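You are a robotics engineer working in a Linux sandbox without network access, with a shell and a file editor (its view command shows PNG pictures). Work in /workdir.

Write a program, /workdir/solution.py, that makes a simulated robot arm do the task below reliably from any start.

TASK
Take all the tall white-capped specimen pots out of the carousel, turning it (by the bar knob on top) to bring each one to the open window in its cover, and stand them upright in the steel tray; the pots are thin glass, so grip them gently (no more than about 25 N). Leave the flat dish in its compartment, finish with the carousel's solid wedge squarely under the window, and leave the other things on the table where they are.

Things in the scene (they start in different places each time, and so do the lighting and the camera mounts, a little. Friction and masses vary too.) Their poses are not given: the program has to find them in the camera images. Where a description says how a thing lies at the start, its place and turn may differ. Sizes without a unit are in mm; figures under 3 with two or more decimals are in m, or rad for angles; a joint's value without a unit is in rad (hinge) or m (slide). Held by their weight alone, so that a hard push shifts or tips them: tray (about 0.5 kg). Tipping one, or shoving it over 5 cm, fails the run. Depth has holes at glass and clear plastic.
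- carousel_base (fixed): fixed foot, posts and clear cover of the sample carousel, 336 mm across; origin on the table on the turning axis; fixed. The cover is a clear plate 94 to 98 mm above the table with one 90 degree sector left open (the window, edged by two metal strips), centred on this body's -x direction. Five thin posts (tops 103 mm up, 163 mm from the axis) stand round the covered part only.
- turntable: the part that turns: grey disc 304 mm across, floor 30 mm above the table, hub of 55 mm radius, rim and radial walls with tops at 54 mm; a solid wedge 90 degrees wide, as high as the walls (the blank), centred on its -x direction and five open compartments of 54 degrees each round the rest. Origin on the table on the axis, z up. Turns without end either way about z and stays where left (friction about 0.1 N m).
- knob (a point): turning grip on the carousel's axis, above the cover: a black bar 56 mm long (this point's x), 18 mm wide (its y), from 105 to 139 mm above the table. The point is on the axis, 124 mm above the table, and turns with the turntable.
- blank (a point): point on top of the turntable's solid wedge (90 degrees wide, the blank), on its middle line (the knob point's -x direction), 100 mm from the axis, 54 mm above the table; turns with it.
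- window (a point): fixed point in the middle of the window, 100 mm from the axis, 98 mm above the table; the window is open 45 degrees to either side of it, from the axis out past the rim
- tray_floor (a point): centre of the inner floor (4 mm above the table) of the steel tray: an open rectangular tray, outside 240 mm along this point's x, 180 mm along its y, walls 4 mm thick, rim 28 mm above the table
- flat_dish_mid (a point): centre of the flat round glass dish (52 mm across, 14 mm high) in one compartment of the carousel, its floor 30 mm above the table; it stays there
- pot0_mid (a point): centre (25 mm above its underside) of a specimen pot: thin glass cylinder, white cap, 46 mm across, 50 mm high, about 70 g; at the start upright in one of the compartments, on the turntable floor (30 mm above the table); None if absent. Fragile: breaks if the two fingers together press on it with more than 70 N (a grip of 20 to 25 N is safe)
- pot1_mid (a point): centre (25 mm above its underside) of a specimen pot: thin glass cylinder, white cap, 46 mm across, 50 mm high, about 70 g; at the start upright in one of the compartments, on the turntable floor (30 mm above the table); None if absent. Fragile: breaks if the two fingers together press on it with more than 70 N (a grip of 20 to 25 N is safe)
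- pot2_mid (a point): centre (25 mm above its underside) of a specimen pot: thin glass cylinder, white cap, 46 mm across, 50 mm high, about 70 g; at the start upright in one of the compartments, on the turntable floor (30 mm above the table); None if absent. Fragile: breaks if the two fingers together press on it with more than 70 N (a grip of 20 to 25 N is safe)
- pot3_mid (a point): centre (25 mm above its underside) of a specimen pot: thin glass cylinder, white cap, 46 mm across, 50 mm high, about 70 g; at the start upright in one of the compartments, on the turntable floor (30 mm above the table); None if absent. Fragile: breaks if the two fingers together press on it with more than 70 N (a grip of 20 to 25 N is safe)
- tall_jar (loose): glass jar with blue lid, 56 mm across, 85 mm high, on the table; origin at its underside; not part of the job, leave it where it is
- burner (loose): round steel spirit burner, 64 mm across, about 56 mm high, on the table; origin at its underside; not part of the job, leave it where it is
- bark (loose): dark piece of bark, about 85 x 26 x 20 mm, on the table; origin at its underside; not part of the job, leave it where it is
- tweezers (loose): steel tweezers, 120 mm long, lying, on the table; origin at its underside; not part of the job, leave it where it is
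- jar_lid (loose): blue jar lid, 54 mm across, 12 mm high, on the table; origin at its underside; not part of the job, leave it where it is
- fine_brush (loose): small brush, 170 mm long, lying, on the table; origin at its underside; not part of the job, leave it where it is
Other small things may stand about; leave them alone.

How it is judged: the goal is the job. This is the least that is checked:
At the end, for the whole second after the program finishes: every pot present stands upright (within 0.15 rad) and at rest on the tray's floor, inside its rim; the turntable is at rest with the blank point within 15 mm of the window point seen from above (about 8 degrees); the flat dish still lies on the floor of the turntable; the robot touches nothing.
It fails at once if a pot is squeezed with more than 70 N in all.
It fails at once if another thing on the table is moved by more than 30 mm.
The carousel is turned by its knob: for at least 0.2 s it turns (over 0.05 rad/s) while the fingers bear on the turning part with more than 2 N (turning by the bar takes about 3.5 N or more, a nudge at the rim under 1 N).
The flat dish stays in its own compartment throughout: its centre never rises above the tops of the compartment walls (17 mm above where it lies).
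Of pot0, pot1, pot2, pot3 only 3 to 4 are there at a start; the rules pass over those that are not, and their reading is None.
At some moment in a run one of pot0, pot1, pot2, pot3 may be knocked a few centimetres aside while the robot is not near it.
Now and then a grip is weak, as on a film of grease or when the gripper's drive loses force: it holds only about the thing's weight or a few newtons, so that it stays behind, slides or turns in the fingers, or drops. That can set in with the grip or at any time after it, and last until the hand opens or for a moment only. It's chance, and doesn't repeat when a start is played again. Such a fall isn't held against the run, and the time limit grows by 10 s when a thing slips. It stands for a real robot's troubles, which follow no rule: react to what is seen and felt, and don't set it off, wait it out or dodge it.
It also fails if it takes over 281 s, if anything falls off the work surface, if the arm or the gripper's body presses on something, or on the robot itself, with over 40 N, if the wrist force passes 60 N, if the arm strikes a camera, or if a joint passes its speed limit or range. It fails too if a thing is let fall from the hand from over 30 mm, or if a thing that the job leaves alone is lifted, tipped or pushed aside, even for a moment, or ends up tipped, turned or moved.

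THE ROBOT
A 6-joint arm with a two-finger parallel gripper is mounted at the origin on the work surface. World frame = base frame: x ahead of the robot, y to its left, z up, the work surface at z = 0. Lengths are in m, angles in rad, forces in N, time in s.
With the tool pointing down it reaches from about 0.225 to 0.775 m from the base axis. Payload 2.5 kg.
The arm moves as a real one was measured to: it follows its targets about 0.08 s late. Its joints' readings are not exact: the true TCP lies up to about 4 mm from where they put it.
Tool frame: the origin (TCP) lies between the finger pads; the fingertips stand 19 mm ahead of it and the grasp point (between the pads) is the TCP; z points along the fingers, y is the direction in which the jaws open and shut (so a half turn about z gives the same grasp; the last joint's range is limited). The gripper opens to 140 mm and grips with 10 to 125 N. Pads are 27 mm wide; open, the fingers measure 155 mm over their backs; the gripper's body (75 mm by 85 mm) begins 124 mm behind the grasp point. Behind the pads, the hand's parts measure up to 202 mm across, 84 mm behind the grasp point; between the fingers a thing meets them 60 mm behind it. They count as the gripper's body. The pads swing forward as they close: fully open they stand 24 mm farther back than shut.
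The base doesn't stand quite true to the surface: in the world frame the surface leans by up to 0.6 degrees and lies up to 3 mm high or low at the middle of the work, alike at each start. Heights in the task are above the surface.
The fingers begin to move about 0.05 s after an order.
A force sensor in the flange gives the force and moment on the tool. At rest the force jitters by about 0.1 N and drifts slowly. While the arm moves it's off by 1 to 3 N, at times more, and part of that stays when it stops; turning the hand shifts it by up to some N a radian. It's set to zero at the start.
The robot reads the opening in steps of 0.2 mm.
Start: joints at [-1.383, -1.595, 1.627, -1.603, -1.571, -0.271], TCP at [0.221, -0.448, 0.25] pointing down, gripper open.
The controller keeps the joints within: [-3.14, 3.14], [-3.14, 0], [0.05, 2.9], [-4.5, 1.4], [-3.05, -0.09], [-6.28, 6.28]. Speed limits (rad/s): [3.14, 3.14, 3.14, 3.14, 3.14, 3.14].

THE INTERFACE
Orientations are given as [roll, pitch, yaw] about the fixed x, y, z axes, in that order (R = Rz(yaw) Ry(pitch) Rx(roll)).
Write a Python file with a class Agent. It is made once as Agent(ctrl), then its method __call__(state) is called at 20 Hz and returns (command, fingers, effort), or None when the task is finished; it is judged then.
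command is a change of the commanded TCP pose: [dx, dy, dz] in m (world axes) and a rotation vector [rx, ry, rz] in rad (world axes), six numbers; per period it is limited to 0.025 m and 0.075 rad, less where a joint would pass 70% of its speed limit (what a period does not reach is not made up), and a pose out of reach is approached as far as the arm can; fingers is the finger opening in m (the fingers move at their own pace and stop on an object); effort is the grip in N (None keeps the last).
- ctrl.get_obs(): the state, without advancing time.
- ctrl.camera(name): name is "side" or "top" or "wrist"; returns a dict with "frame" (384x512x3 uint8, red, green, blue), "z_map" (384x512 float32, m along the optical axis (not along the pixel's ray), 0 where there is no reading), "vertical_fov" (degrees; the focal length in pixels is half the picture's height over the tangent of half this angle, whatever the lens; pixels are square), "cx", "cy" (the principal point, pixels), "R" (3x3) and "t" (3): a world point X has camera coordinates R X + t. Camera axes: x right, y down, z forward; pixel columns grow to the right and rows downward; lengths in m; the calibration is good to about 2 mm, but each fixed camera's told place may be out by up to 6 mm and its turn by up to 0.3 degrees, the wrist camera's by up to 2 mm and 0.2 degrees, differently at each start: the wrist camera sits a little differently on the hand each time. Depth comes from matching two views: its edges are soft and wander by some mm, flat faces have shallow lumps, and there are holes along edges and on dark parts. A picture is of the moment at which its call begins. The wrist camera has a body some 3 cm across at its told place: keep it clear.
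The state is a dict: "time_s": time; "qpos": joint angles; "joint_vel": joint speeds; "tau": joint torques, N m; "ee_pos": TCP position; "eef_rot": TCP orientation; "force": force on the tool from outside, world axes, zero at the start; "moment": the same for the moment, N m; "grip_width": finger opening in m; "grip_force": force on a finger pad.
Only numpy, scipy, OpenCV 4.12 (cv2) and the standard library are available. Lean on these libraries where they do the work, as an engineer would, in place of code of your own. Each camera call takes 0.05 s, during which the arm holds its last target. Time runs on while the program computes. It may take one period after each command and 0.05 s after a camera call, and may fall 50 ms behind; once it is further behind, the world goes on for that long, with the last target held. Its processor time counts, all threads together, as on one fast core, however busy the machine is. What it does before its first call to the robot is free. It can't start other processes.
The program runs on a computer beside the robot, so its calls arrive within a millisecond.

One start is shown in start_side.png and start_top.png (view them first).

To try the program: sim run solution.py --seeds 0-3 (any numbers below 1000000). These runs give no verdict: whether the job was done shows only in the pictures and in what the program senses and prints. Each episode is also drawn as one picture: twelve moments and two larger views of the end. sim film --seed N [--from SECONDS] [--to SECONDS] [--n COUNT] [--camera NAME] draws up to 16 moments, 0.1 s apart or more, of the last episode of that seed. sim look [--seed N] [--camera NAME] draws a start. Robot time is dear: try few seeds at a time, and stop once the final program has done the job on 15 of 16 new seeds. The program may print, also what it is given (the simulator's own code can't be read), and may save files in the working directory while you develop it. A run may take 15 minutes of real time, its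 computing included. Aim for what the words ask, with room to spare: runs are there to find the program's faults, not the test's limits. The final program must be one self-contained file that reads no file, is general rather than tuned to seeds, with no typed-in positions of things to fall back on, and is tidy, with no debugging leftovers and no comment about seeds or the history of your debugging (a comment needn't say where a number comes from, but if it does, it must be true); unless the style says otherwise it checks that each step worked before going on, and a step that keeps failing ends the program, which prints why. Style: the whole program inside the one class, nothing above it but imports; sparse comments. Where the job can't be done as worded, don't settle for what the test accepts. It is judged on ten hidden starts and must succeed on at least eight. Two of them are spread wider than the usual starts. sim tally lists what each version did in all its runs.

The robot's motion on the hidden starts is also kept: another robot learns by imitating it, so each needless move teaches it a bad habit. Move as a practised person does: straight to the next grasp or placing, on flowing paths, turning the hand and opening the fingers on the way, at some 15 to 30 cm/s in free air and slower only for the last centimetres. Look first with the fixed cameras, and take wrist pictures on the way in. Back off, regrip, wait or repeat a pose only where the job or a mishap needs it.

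View /workdir/start_side.png

View /workdir/start_top.png

```bash
cd /workdir; ls -la; sim --help; sim run --help; sim look --help; sim film --help; nproc; python3 -c "import matplotlib; print(matplotlib.__version__)"
```

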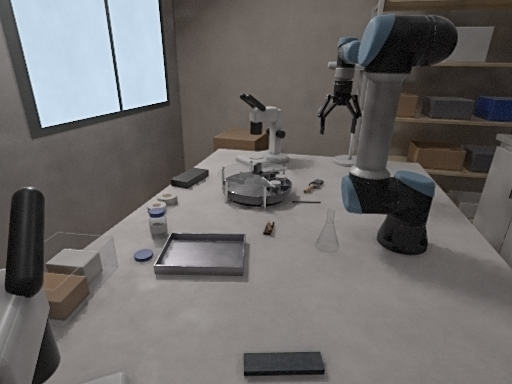

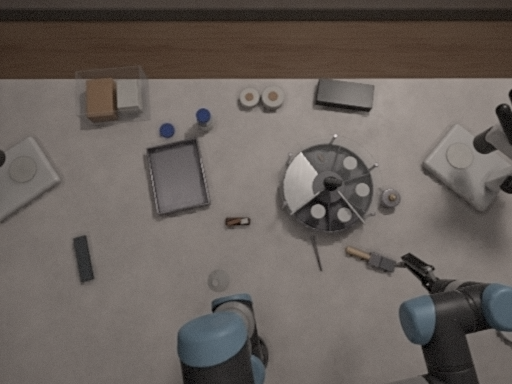

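```text
total 512
drwxr-xr-x  3 agent agent   4096 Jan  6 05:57 .
drwxr-xr-x 23 root  root    4096 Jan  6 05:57 ..
drwxr-xr-x  2 agent agent   4096 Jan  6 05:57 pics
-rw-r--r--  1 agent agent 251467 Jan  1  1970 start_side.png
-rw-r--r--  1 agent agent 254896 Jan  1  1970 start_top.png
usage: sim [-h] {run,look,film,tally} ...

positional arguments:
  {run,look,film,tally}

options:
  -h, --help            show this help message and exit
usage: sim run [-h] [--seeds SEEDS] [--film] program

positional arguments:
  program

options:
  -h, --help     show this help message and exit
  --seeds SEEDS
  --film
usage: sim look [-h] [--seed SEED] [--camera CAMERA]

options:
  -h, --help       show this help message and exit
  --seed SEED
  --camera CAMERA
usage: sim film [-h] [--seed SEED] [--from START] [--to STOP] [--n N]
                [--camera CAMERA]

options:
  -h, --help       show this help message and exit
  --seed SEED
  --from START
  --to STOP
  --n N
  --camera CAMERA
4
Traceback (most recent call last):
  File "<string>", line 1, in <module>
    import matplotlib; print(matplotlib.__version__)
    ^^^^^^^^^^^^^^^^^
ModuleNotFoundError: No module named 'matplotlib'
```

```bash
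cd /workdir; mkdir -p dev data; cat > dev/dump.py <<'E'
import numpy as np, pickle, time, os
class Agent:
    def __init__(s, ctrl):
        s.c=ctrl
    def __call__(s, st):
        d={n:s.c.camera(n) for n in ("top","side","wrist")}
        d['st']=st
        print(st)
        for n in ("top","side","wrist"):
            c=d[n]; print(n,c['vertical_fov'],c['cx'],c['cy'],-np.array(c['R']).T@c['t'],np.round(c['R'],3).tolist())
        k=len(os.listdir('/workdir/data'))
        pickle.dump(d,open('/workdir/data/s%d_%d.pkl'%(k,os.getpid()),'wb'))
        return None
E
sim run dev/dump.py --seeds 0-7; ls data pics; sim tally
```

```text
seed 0: ran (1.45 s)
  peaks (forces smoothed over 0.04 s; joint_speed as a share of its limit): {'wrist_N': 0.03, 'joint_speed': 0.0}
  printed:
    {'time_s': 0.0, 'qpos': array([-1.3833  , -1.5945  ,  1.6272  , -1.6035  , -1.5708  , -0.271308]), 'joint_vel': array([ 6.60701284e-04, -9.61395619e-04, -2.48969893e-03, -2.77372409e-05,
           -2.40751811e-03,  8.60811677e-06]), 'tau': array([-1.93608956e-01, -2.23227606e+01, -2.37191427e+01, -2.71097957e+00,
           -9.13783731e-03,  2.12700624e-02]), 'ee_pos': array([ 0.22144252, -0.44829858,  0.25019886]), 'eef_rot': array([ 3.14158813e+00, -2.55445470e-06, -1.11199200e+00]), 'force': array([0., 0., 0.]), 'moment': array([-4.76335004e-05, -6.70218568e-04,  4.05422182e-04]), 'grip_force': 0.0, 'grip_width': 0.14007}
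    top 56.09770564044697 257.00354663824953 193.71415197870036 [ 0.29738083 -0.0695387   1.21698061] [[-0.007, -1.0, -0.005], [-0.983, 0.008, -0.186], [0.186, 0.004, -0.983]]
    side 63.06507131203701 253.26341308847597 194.28580602370891 [0.27375986 0.97937367 0.51247264] [[-0.974, -0.227, 0.012], [-0.094, 0.355, -0.93], [0.207, -0.907, -0.367]]
    wrist 49.020415969947635 244.26397875910143 188.4680779863013 [ 0.26348972 -0.51078726  0.45497356] [[-0.896, -0.444, 0.0], [-0.433, 0.873, 0.224], [-0.1, 0.201, -0.974]]
seed 1: ran (1.45 s)
  peaks (forces smoothed over 0.04 s; joint_speed as a share of its limit): {'wrist_N': 0.03, 'joint_speed': 0.0}
  printed:
    {'time_s': 0.0, 'qpos': array([-1.3833  , -1.5945  ,  1.6272  , -1.6035  , -1.5708  , -0.271296]), 'joint_vel': array([-0.00085219,  0.00010509, -0.00216702,  0.00079174,  0.00180239,
            0.00191753]), 'tau': array([ -0.18210911, -22.3923001 , -23.69289603,  -2.70310414,
             0.04946284,   0.04944155]), 'ee_pos': array([ 0.22144252, -0.44829858,  0.25019886]), 'eef_rot': array([ 3.14158813e+00, -2.55450898e-06, -1.11200400e+00]), 'force': array([0., 0., 0.]), 'moment': array([0.00776821, 0.00517851, 0.00292715]), 'grip_force': 0.0, 'grip_width': 0.14007}
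    top 56.09770564044697 257.00354663824953 193.71415197870036 [ 0.27977318 -0.05911336  1.23802866] [[-0.02, -1.0, -0.012], [-0.981, 0.022, -0.194], [0.194, 0.008, -0.981]]
    side 63.06507131203701 253.26341308847597 194.28580602370891 [0.27325672 0.99360143 0.52698855] [[-0.978, -0.208, -0.027], [-0.053, 0.372, -0.927], [0.202, -0.905, -0.375]]
    wrist 49.020415969947635 244.26397875910143 188.4680779863013 [ 0.26348987 -0.51078718  0.45497454] [[-0.896, -0.444, 0.0], [-0.433, 0.873, 0.224], [-0.1, 0.201, -0.974]]
seed 2: ran (1.45 s)
  peaks (forces smoothed over 0.04 s; joint_speed as a share of its limit): {'wrist_N': 0.03, 'joint_speed': 0.0}
  printed:
    {'time_s': 0.0, 'qpos': array([-1.3833  , -1.5945  ,  1.6272  , -1.6035  , -1.5708  , -0.271296]), 'joint_vel': array([-0.00112501, -0.00126084,  0.00109243,  0.00167214,  0.00074232,
           -0.00160007]), 'tau': array([-1.93418449e-01, -2.24390453e+01, -2.37212151e+01, -2.71203675e+00,
           -4.32593542e-03, -3.81418157e-02]), 'ee_pos': array([ 0.22144252, -0.44829858,  0.25019886]), 'eef_rot': array([ 3.14158813e+00, -2.55450898e-06, -1.11200400e+00]), 'force': array([0., 0., 0.]), 'moment': array([-0.00011925,  0.00112855,  0.00085103]), 'grip_force': 0.0, 'grip_width': 0.14007}
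    top 56.09770564044697 257.00354663824953 193.71415197870036 [ 0.29117653 -0.04219578  1.24351159] [[0.014, -1.0, 0.021], [-0.982, -0.018, -0.189], [0.189, -0.018, -0.982]]
    side 63.06507131203701 253.26341308847597 194.28580602370891 [0.26942512 0.99738052 0.54875391] [[-0.973, -0.232, -0.003], [-0.087, 0.375, -0.923], [0.215, -0.897, -0.385]]
    wrist 49.020415969947635 244.26397875910143 188.4680779863013 [ 0.26348883 -0.51078617  0.45497595] [[-0.896, -0.444, 0.0], [-0.433, 0.873, 0.224], [-0.1, 0.201, -0.974]]
seed 3: ran (1.45 s)
  peaks (forces smoothed over 0.04 s; joint_speed as a share of its limit): {'wrist_N': 0.03, 'joint_speed': 0.0}
  printed:
    {'time_s': 0.0, 'qpos': array([-1.3833  , -1.5945  ,  1.6272  , -1.6035  , -1.570788, -0.271296]), 'joint_vel': array([-1.48530702e-03,  8.12527427e-04, -5.93870148e-05,  2.10764228e-03,
           -1.01551162e-03, -1.08630442e-03]), 'tau': array([-2.37803193e-01, -2.25175820e+01, -2.37331621e+01, -2.65254177e+00,
            2.06985780e-02, -7.54704042e-03]), 'ee_pos': array([ 0.22144635, -0.44829785,  0.25019886]), 'eef_rot': array([-3.14158562e+00, -5.77027209e-06, -1.11200400e+00]), 'force': array([0., 0., 0.]), 'moment': array([-0.00611548,  0.00095785,  0.00466199]), 'grip_force': 0.0, 'grip_width': 0.14007}
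    top 56.09770564044697 257.00354663824953 193.71415197870036 [ 0.30420198 -0.05900021  1.24436733] [[0.023, -1.0, -0.014], [-0.987, -0.021, -0.16], [0.159, 0.017, -0.987]]
    side 63.06507131203701 253.26341308847597 194.28580602370891 [0.25330277 1.00322292 0.51323622] [[-0.975, -0.221, 0.003], [-0.079, 0.333, -0.94], [0.207, -0.917, -0.342]]
    wrist 49.020415969947635 244.26397875910143 188.4680779863013 [ 0.26348941 -0.51078693  0.45497411] [[-0.896, -0.444, 0.0], [-0.433, 0.873, 0.224], [-0.1, 0.201, -0.974]]
seed 4: ran (1.45 s)
  peaks (forces smoothed over 0.04 s; joint_speed as a share of its limit): {'wrist_N': 0.03, 'joint_speed': 0.0}
  printed:
    {'time_s': 0.0, 'qpos': array([-1.3833  , -1.5945  ,  1.6272  , -1.6035  , -1.5708  , -0.271296]), 'joint_vel': array([-6.72418256e-04,  2.37491128e-04, -9.21091627e-04, -9.37580078e-05,
           -1.59308092e-03,  5.29018210e-04]), 'tau': array([ -0.20266677, -22.48019127, -23.73339967,  -2.69100687,
            -0.05175176,  -0.02896163]), 'ee_pos': array([ 0.22144252, -0.44829858,  0.25019886]), 'eef_rot': array([ 3.14158813e+00, -2.55450898e-06, -1.11200400e+00]), 'force': array([0., 0., 0.]), 'moment': array([ 0.00108484, -0.00202901,  0.00949477]), 'grip_force': 0.0, 'grip_width': 0.14007}
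    top 56.09770564044697 257.00354663824953 193.71415197870036 [ 0.2808131  -0.07223965  1.24133089] [[0.012, -1.0, -0.02], [-0.981, -0.008, -0.195], [0.195, 0.022, -0.981]]
    side 63.06507131203701 253.26341308847597 194.28580602370891 [0.28882    0.96635702 0.54141652] [[-0.982, -0.189, -0.0], [-0.072, 0.379, -0.923], [0.174, -0.906, -0.385]]
    wrist 49.020415969947635 244.26397875910143 188.4680779863013 [ 0.2634903  -0.51078748  0.45497457] [[-0.896, -0.444, 0.0], [-0.433, 0.873, 0.224], [-0.1, 0.201, -0.974]]
seed 5: ran (1.45 s)
  peaks (forces smoothed over 0.04 s; joint_speed as a share of its limit): {'wrist_N': 0.03, 'joint_speed': 0.0}
  printed:
    {'time_s': 0.0, 'qpos': array([-1.3833  , -1.5945  ,  1.6272  , -1.6035  , -1.5708  , -0.271308]), 'joint_vel': array([ 1.61170310e-04,  2.02835069e-03, -1.36540701e-03, -1.06986656e-03,
            9.09536528e-05, -2.57900897e-05]), 'tau': array([ -0.19742129, -22.57738506, -23.78651575,  -2.66656467,
            -0.06598486,   0.02474683]), 'ee_pos': array([ 0.22144252, -0.44829858,  0.25019886]), 'eef_rot': array([ 3.14158813e+00, -2.55445470e-06, -1.11199200e+00]), 'force': array([0., 0., 0.]), 'moment': array([-0.00913768, -0.00321382, -0.00077957]), 'grip_force': 0.0, 'grip_width': 0.14007}
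    top 56.09770564044697 257.00354663824953 193.71415197870036 [ 0.28976929 -0.04720822  1.22922155] [[-0.016, -1.0, 0.009], [-0.983, 0.014, -0.182], [0.181, -0.012, -0.983]]
    side 63.06507131203701 253.26341308847597 194.28580602370891 [0.25625582 0.99025273 0.53232835] [[-0.976, -0.215, -0.032], [-0.048, 0.358, -0.932], [0.212, -0.909, -0.36]]
    wrist 49.020415969947635 244.26397875910143 188.4680779863013 [ 0.26348869 -0.51078619  0.45497529] [[-0.896, -0.444, 0.0], [-0.433, 0.873, 0.224], [-0.1, 0.201, -0.974]]
seed 6: ran (1.45 s)
  peaks (forces smoothed over 0.04 s; joint_speed as a share of its limit): {'wrist_N': 0.03, 'joint_speed': 0.0}
  printed:
    {'time_s': 0.0, 'qpos': array([-1.3833  , -1.5945  ,  1.6272  , -1.6035  , -1.5708  , -0.271296]), 'joint_vel': array([-0.00161601,  0.00160566, -0.00013764, -0.0002665 , -0.00128421,
            0.00069223]), 'tau': array([ -0.21915694, -22.48578843, -23.72472377,  -2.64131064,
             0.04642619,   0.02377094]), 'ee_pos': array([ 0.22144252, -0.44829858,  0.25019886]), 'eef_rot': array([ 3.14158813e+00, -2.55450898e-06, -1.11200400e+00]), 'force': array([0., 0., 0.]), 'moment': array([ 0.00113021, -0.00611508,  0.00421657]), 'grip_force': 0.0, 'grip_width': 0.14007}
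    top 56.09770564044697 257.00354663824953 193.71415197870036 [ 0.31692441 -0.07322269  1.23157972] [[0.013, -1.0, -0.003], [-0.985, -0.012, -0.17], [0.17, 0.006, -0.985]]
    side 63.06507131203701 253.26341308847597 194.28580602370891 [0.27384784 0.97984301 0.52573832] [[-0.978, -0.209, 0.016], [-0.089, 0.343, -0.935], [0.19, -0.916, -0.354]]
    wrist 49.020415969947635 244.26397875910143 188.4680779863013 [ 0.2634898  -0.51078717  0.45497432] [[-0.896, -0.444, 0.0], [-0.433, 0.873, 0.224], [-0.1, 0.201, -0.974]]
seed 7: ran (1.45 s)
  peaks (forces smoothed over 0.04 s; joint_speed as a share of its limit): {'wrist_N': 0.03, 'joint_speed': 0.0}
  printed:
    {'time_s': 0.0, 'qpos': array([-1.3833  , -1.5945  ,  1.6272  , -1.603512, -1.5708  , -0.271308]), 'joint_vel': array([-0.00130572, -0.00019793, -0.00018322,  0.00107982,  0.00123076,
           -0.00125601]), 'tau': array([ -0.20404377, -22.42599873, -23.76770666,  -2.59073676,
            -0.04496   ,  -0.07369105]), 'ee_pos': array([ 0.22144325, -0.44830241,  0.25020006]), 'eef_rot': array([ 3.14158491e+00, -1.41155089e-05, -1.11199200e+00]), 'force': array([0., 0., 0.]), 'moment': array([ 0.00720616, -0.00251176, -0.00665348]), 'grip_force': 0.0, 'grip_width': 0.14007}
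    top 56.09770564044697 257.00354663824953 193.71415197870036 [ 0.27664681 -0.0684284   1.22196411] [[0.03, -0.999, -0.018], [-0.98, -0.025, -0.199], [0.198, 0.024, -0.98]]
    side 63.06507131203701 253.26341308847597 194.28580602370891 [0.25522064 0.97497181 0.53278879] [[-0.976, -0.215, -0.033], [-0.055, 0.391, -0.919], [0.21, -0.895, -0.393]]
    wrist 49.020415969947635 244.26397875910143 188.4680779863013 [ 0.26349051 -0.51078755  0.45497498] [[-0.896, -0.444, 0.0], [-0.433, 0.873, 0.224], [-0.1, 0.201, -0.974]]
8 run
data:
s0_889.pkl
s1_891.pkl
s2_890.pkl
s3_894.pkl
s4_1427.pkl
s5_1421.pkl
s6_1424.pkl
s7_1430.pkl

pics:
version 1, dev/dump.py: 8 runs, on seeds 0-7; peak wrist force 0 N, highest fall 0 mm, largest shift of a thing to be left alone 0 mm
The program as it stands hasn't run.
```

```bash
cd /workdir; cat > dev/v.py <<'E'
import numpy as np, pickle, glob, cv2
def cloud(c):
    z=c['z_map'];f=192/np.tan(np.radians(c['vertical_fov'])/2)
    v,u=np.mgrid[:384,:512]
    P=np.stack([(u-c['cx'])/f*z,(v-c['cy'])/f*z,z],-1)
    return (P-c['t'])@np.array(c['R'])
def hm(c,lo=-.01,hi=.15):
    P=cloud(c); h=np.clip((P[...,2]-lo)/(hi-lo),0,1)
    im=cv2.applyColorMap((h*255).astype(np.uint8),cv2.COLORMAP_TURBO); im[c['z_map']==0]=0
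    return im
if __name__=='__main__':
    fs=sorted(glob.glob('data/s*.pkl'))
    D=[pickle.load(open(f,'rb')) for f in fs]
    ims=[d['top']['frame'][...,::-1] for d in D]
    cv2.imwrite('dev/a.png',np.vstack([np.hstack(ims[i:i+4]) for i in (0,4)]+[np.hstack([hm(d['top']) for d in D[i:i+4]]) for i in (0,4)]))
    c=D[0]['top']
    cv2.imwrite('dev/b.png',np.hstack([cv2.resize(x[60:300,120:420],None,fx=3.3,fy=3.3,interpolation=cv2.INTER_CUBIC) for x in (c['frame'][...,::-1],hm(c))]))
E
python3 dev/v.py
```

View /workdir/dev/a.png

View /workdir/dev/b.png

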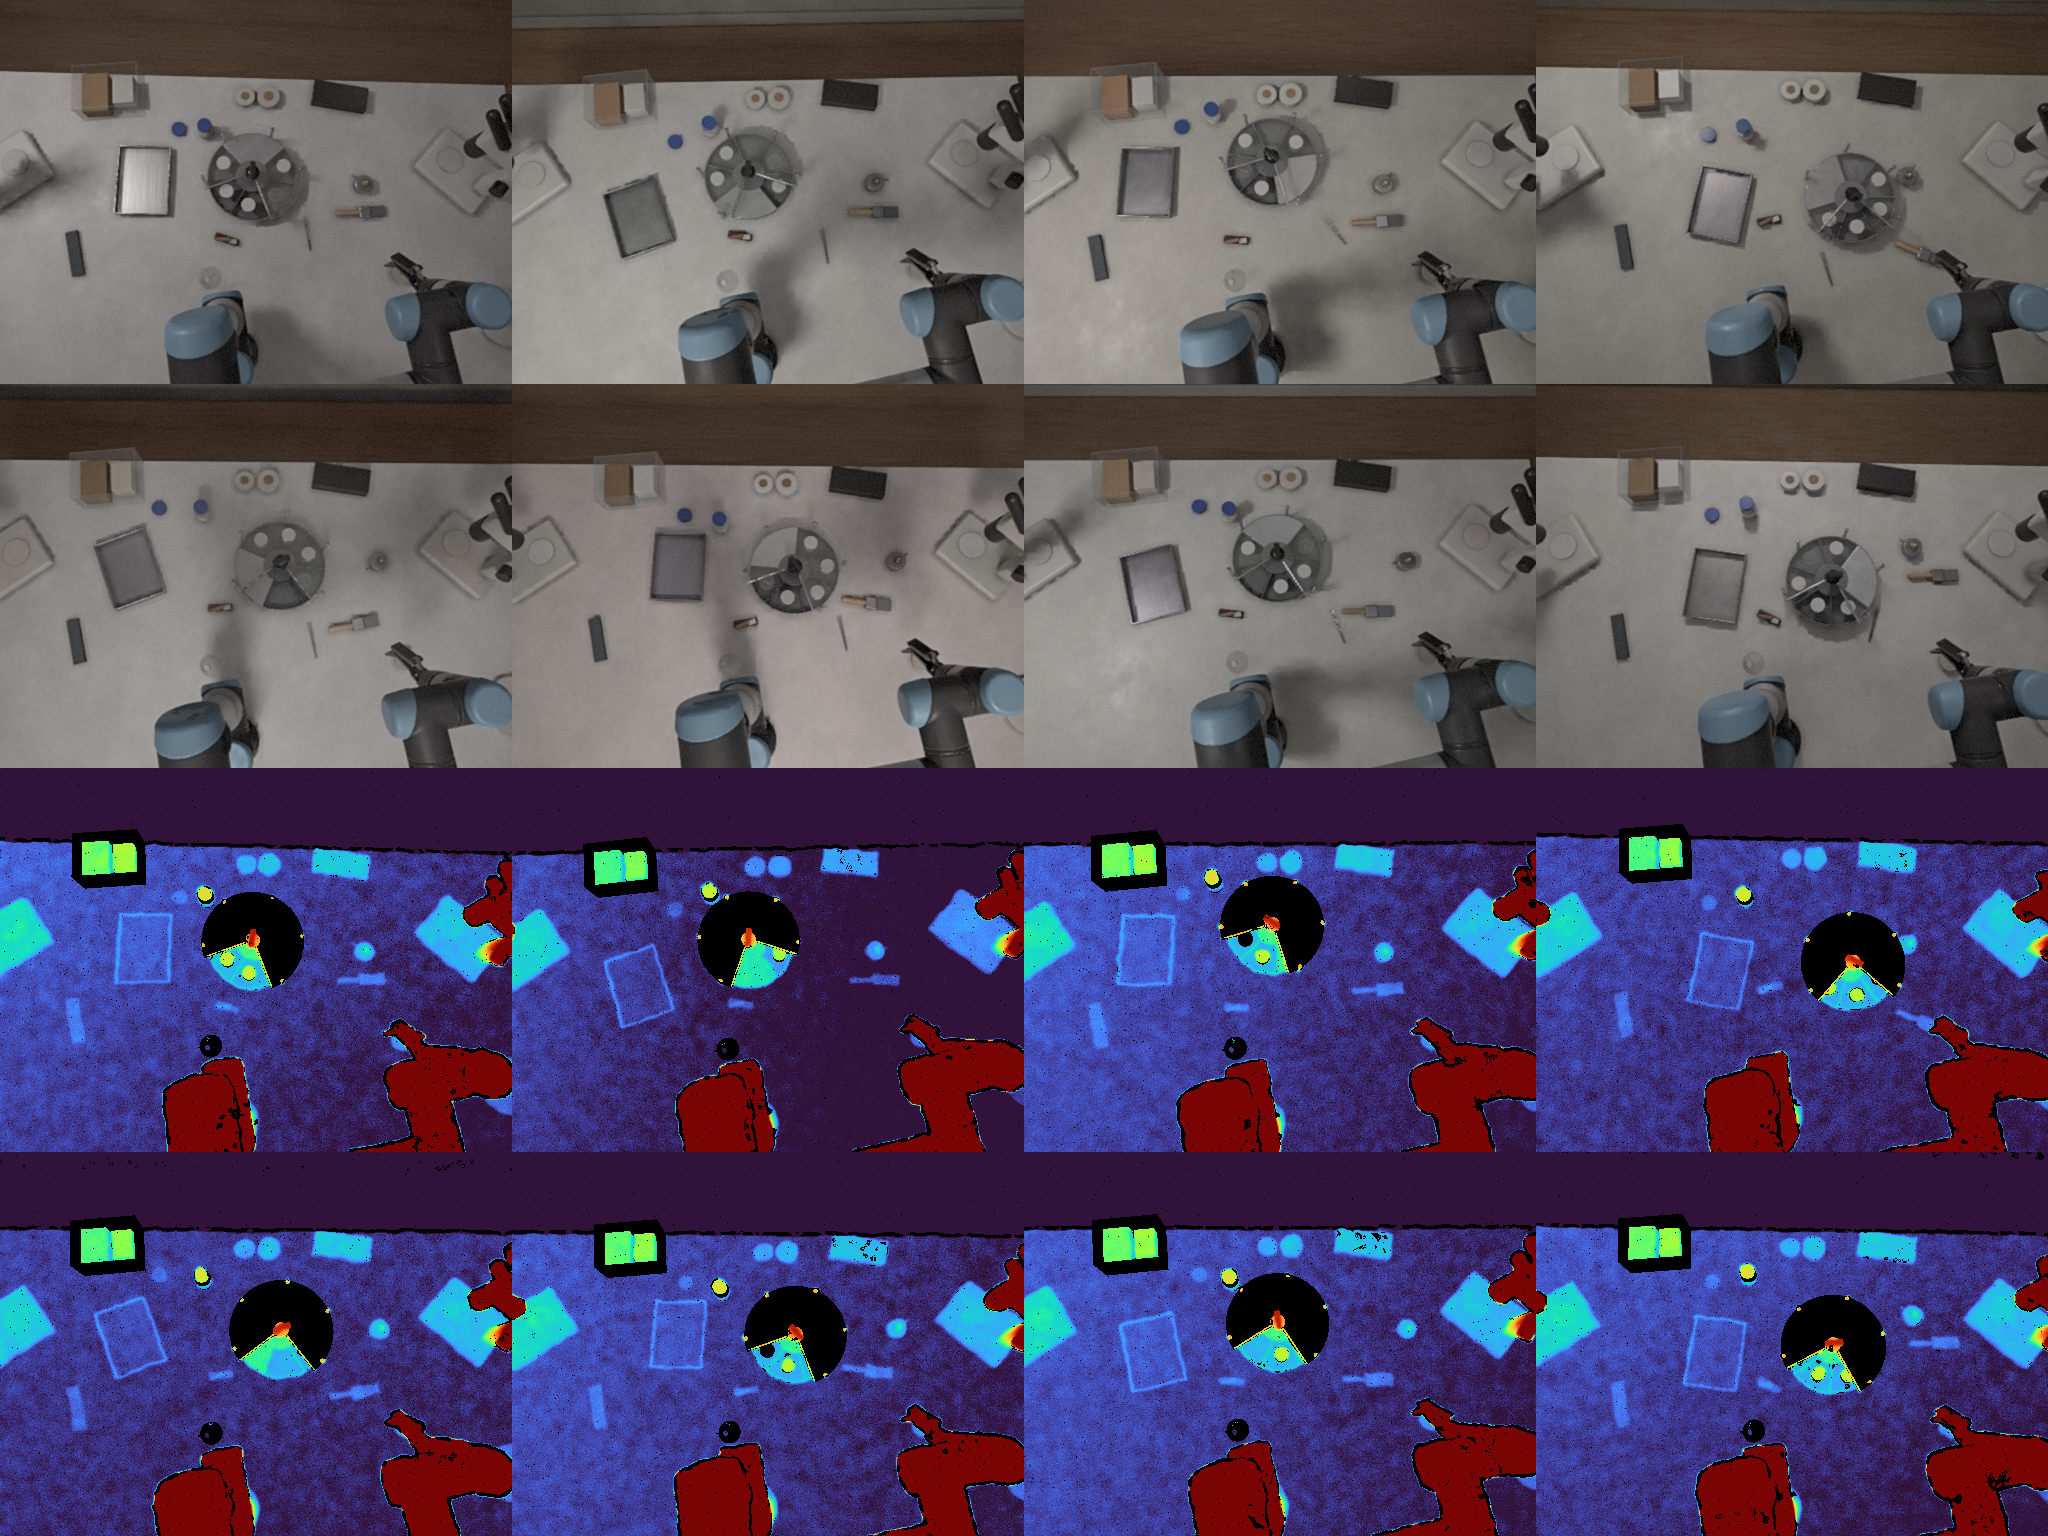

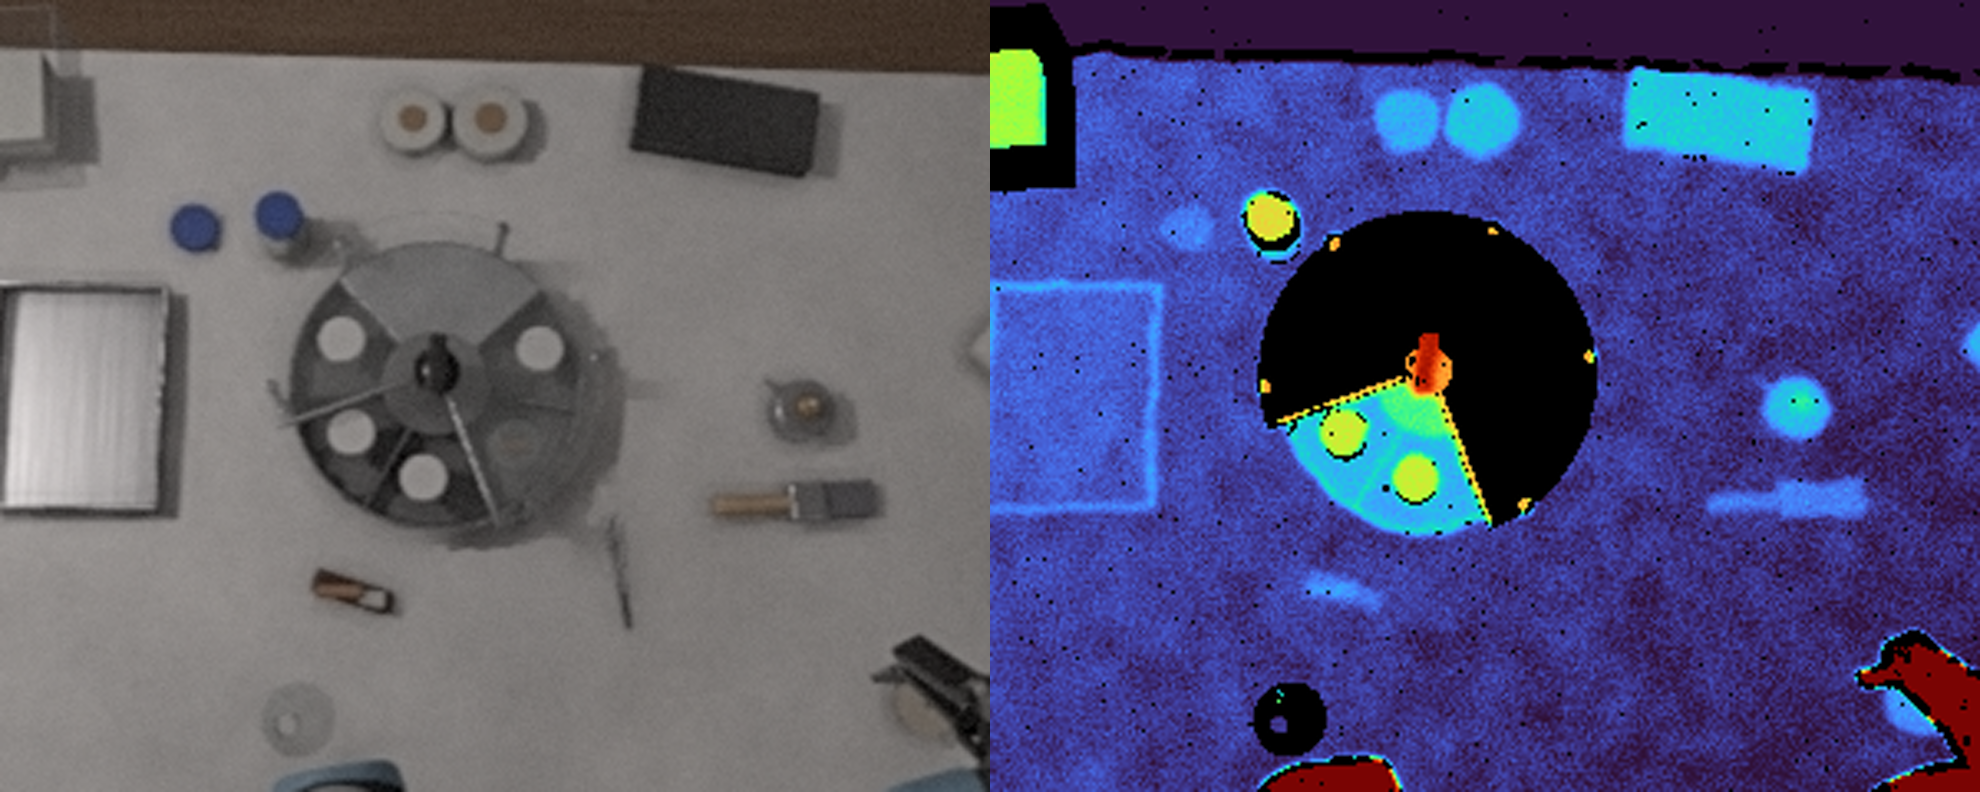

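```bash
cd /workdir; cat > dev/p.py <<'E'
import numpy as np, pickle, glob, cv2, time
from scipy import ndimage, optimize
from v import cloud
def foc(c): return 192/np.tan(np.radians(c['vertical_fov'])/2)
def proj(c,P):
    Q=P@np.array(c['R']).T+c['t']; f=foc(c)
    return (Q[...,0]/Q[...,2]*f+c['cx']).astype('f4'),(Q[...,1]/Q[...,2]*f+c['cy']).astype('f4')
def onplane(c,uv,z):
    R=np.array(c['R']);o=-R.T@c['t'];f=foc(c)
    d=np.c_[(uv[:,0]-c['cx'])/f,(uv[:,1]-c['cy'])/f,np.ones(len(uv))]@R
    return (o+d*((z-o[2])/d[:,2:]))[:,:2]
def ortho(c,img,ctr,z,half,res):
    g=np.arange(-half,half+res/2,res)
    X,Y=np.meshgrid(ctr[0]-g,ctr[1]-g,indexing='ij')
    u,v=proj(c,np.stack([X,Y,X*0+z],-1))
    return cv2.remap(img,u,v,cv2.INTER_LINEAR)
if __name__=='__main__':
  out=[];out2=[]
  for f in sorted(glob.glob('data/s*.pkl')):
    c=pickle.load(open(f,'rb'))['top']
    P=cloud(c);ok=c['z_map']>0
    m=ok&(abs(P[...,2])<.025)&(P[...,0]>.2)&(P[...,0]<.75)&(abs(P[...,1])<.5)
    Q=P[m][::7];A=np.c_[Q[:,:2]-[.5,0],np.ones(len(Q))];k=np.ones(len(Q),bool)
    for t in (.01,.005,.004):
        w=np.linalg.lstsq(A[k],Q[k,2],rcond=None)[0];r=Q[:,2]-A@w;k=abs(r)<t
    hole=cv2.morphologyEx((~ok).astype('u1'),cv2.MORPH_OPEN,np.ones((5,5),'u1'))
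    cs,_=cv2.findContours(hole,cv2.RETR_EXTERNAL,cv2.CHAIN_APPROX_NONE)
    cn=max(cs,key=cv2.contourArea)[:,0]
    E=onplane(c,cn,.096)
    ctr,rad=cv2.minEnclosingCircle(E.astype('f4'))
    s=optimize.least_squares(lambda p:np.linalg.norm(E-p[:2],axis=1)-p[2],[*ctr,.168],loss='cauchy',f_scale=.002)
    print(f,np.round(w,4),r[k].std().round(4),np.round(ctr,4),round(rad,4),s.x.round(4))
    out.append(ortho(c,c['frame'][...,::-1].copy(),s.x,.054,.18,.00075))
    out2.append(ortho(c,cv2.applyColorMap((np.clip(P[...,2]/.15,0,1)*255*ok).astype('u1'),cv2.COLORMAP_TURBO),s.x,.12,.18,.00075))
  cv2.imwrite('dev/a.png',np.vstack([cv2.convertScaleAbs(np.hstack(out[i:i+4]),alpha=1.5) for i in (0,4)]+[np.hstack(out2[i:i+4]) for i in (0,)]))
E
python3 dev/p.py
```

View /workdir/dev/a.png

```text
data/s0_889.pkl [ 0.0097  0.0082 -0.0003] 0.0021 [ 0.5847 -0.0466] 0.1687 [ 0.585  -0.0464  0.1664]
data/s1_891.pkl [ 0.0033  0.0131 -0.0081] 0.0021 [0.5836 0.0177] 0.1682 [0.5831 0.0173 0.165 ]
data/s2_890.pkl [ 0.0067  0.0096 -0.0004] 0.002 [ 0.632 -0.035] 0.1687 [ 0.6331 -0.0358  0.1659]
data/s3_894.pkl [ 0.006   0.0036 -0.002 ] 0.002 [ 0.493  -0.2307] 0.1679 [ 0.4936 -0.2306  0.1657]
data/s4_1427.pkl [ 0.0068  0.0037 -0.0026] 0.0021 [ 0.5668 -0.1429] 0.168 [ 0.5676 -0.1428  0.1655]
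data/s5_1421.pkl [ 0.0049  0.0072 -0.0013] 0.0021 [ 0.5492 -0.1303] 0.1673 [ 0.5489 -0.13    0.1649]
data/s6_1424.pkl [ 0.0056  0.0088 -0.0006] 0.0021 [ 0.5785 -0.0499] 0.1676 [ 0.5793 -0.0503  0.1652]
data/s7_1430.pkl [ 0.0089  0.0064 -0.0011] 0.002 [ 0.5122 -0.1673] 0.1679 [ 0.5121 -0.1676  0.1653]
```

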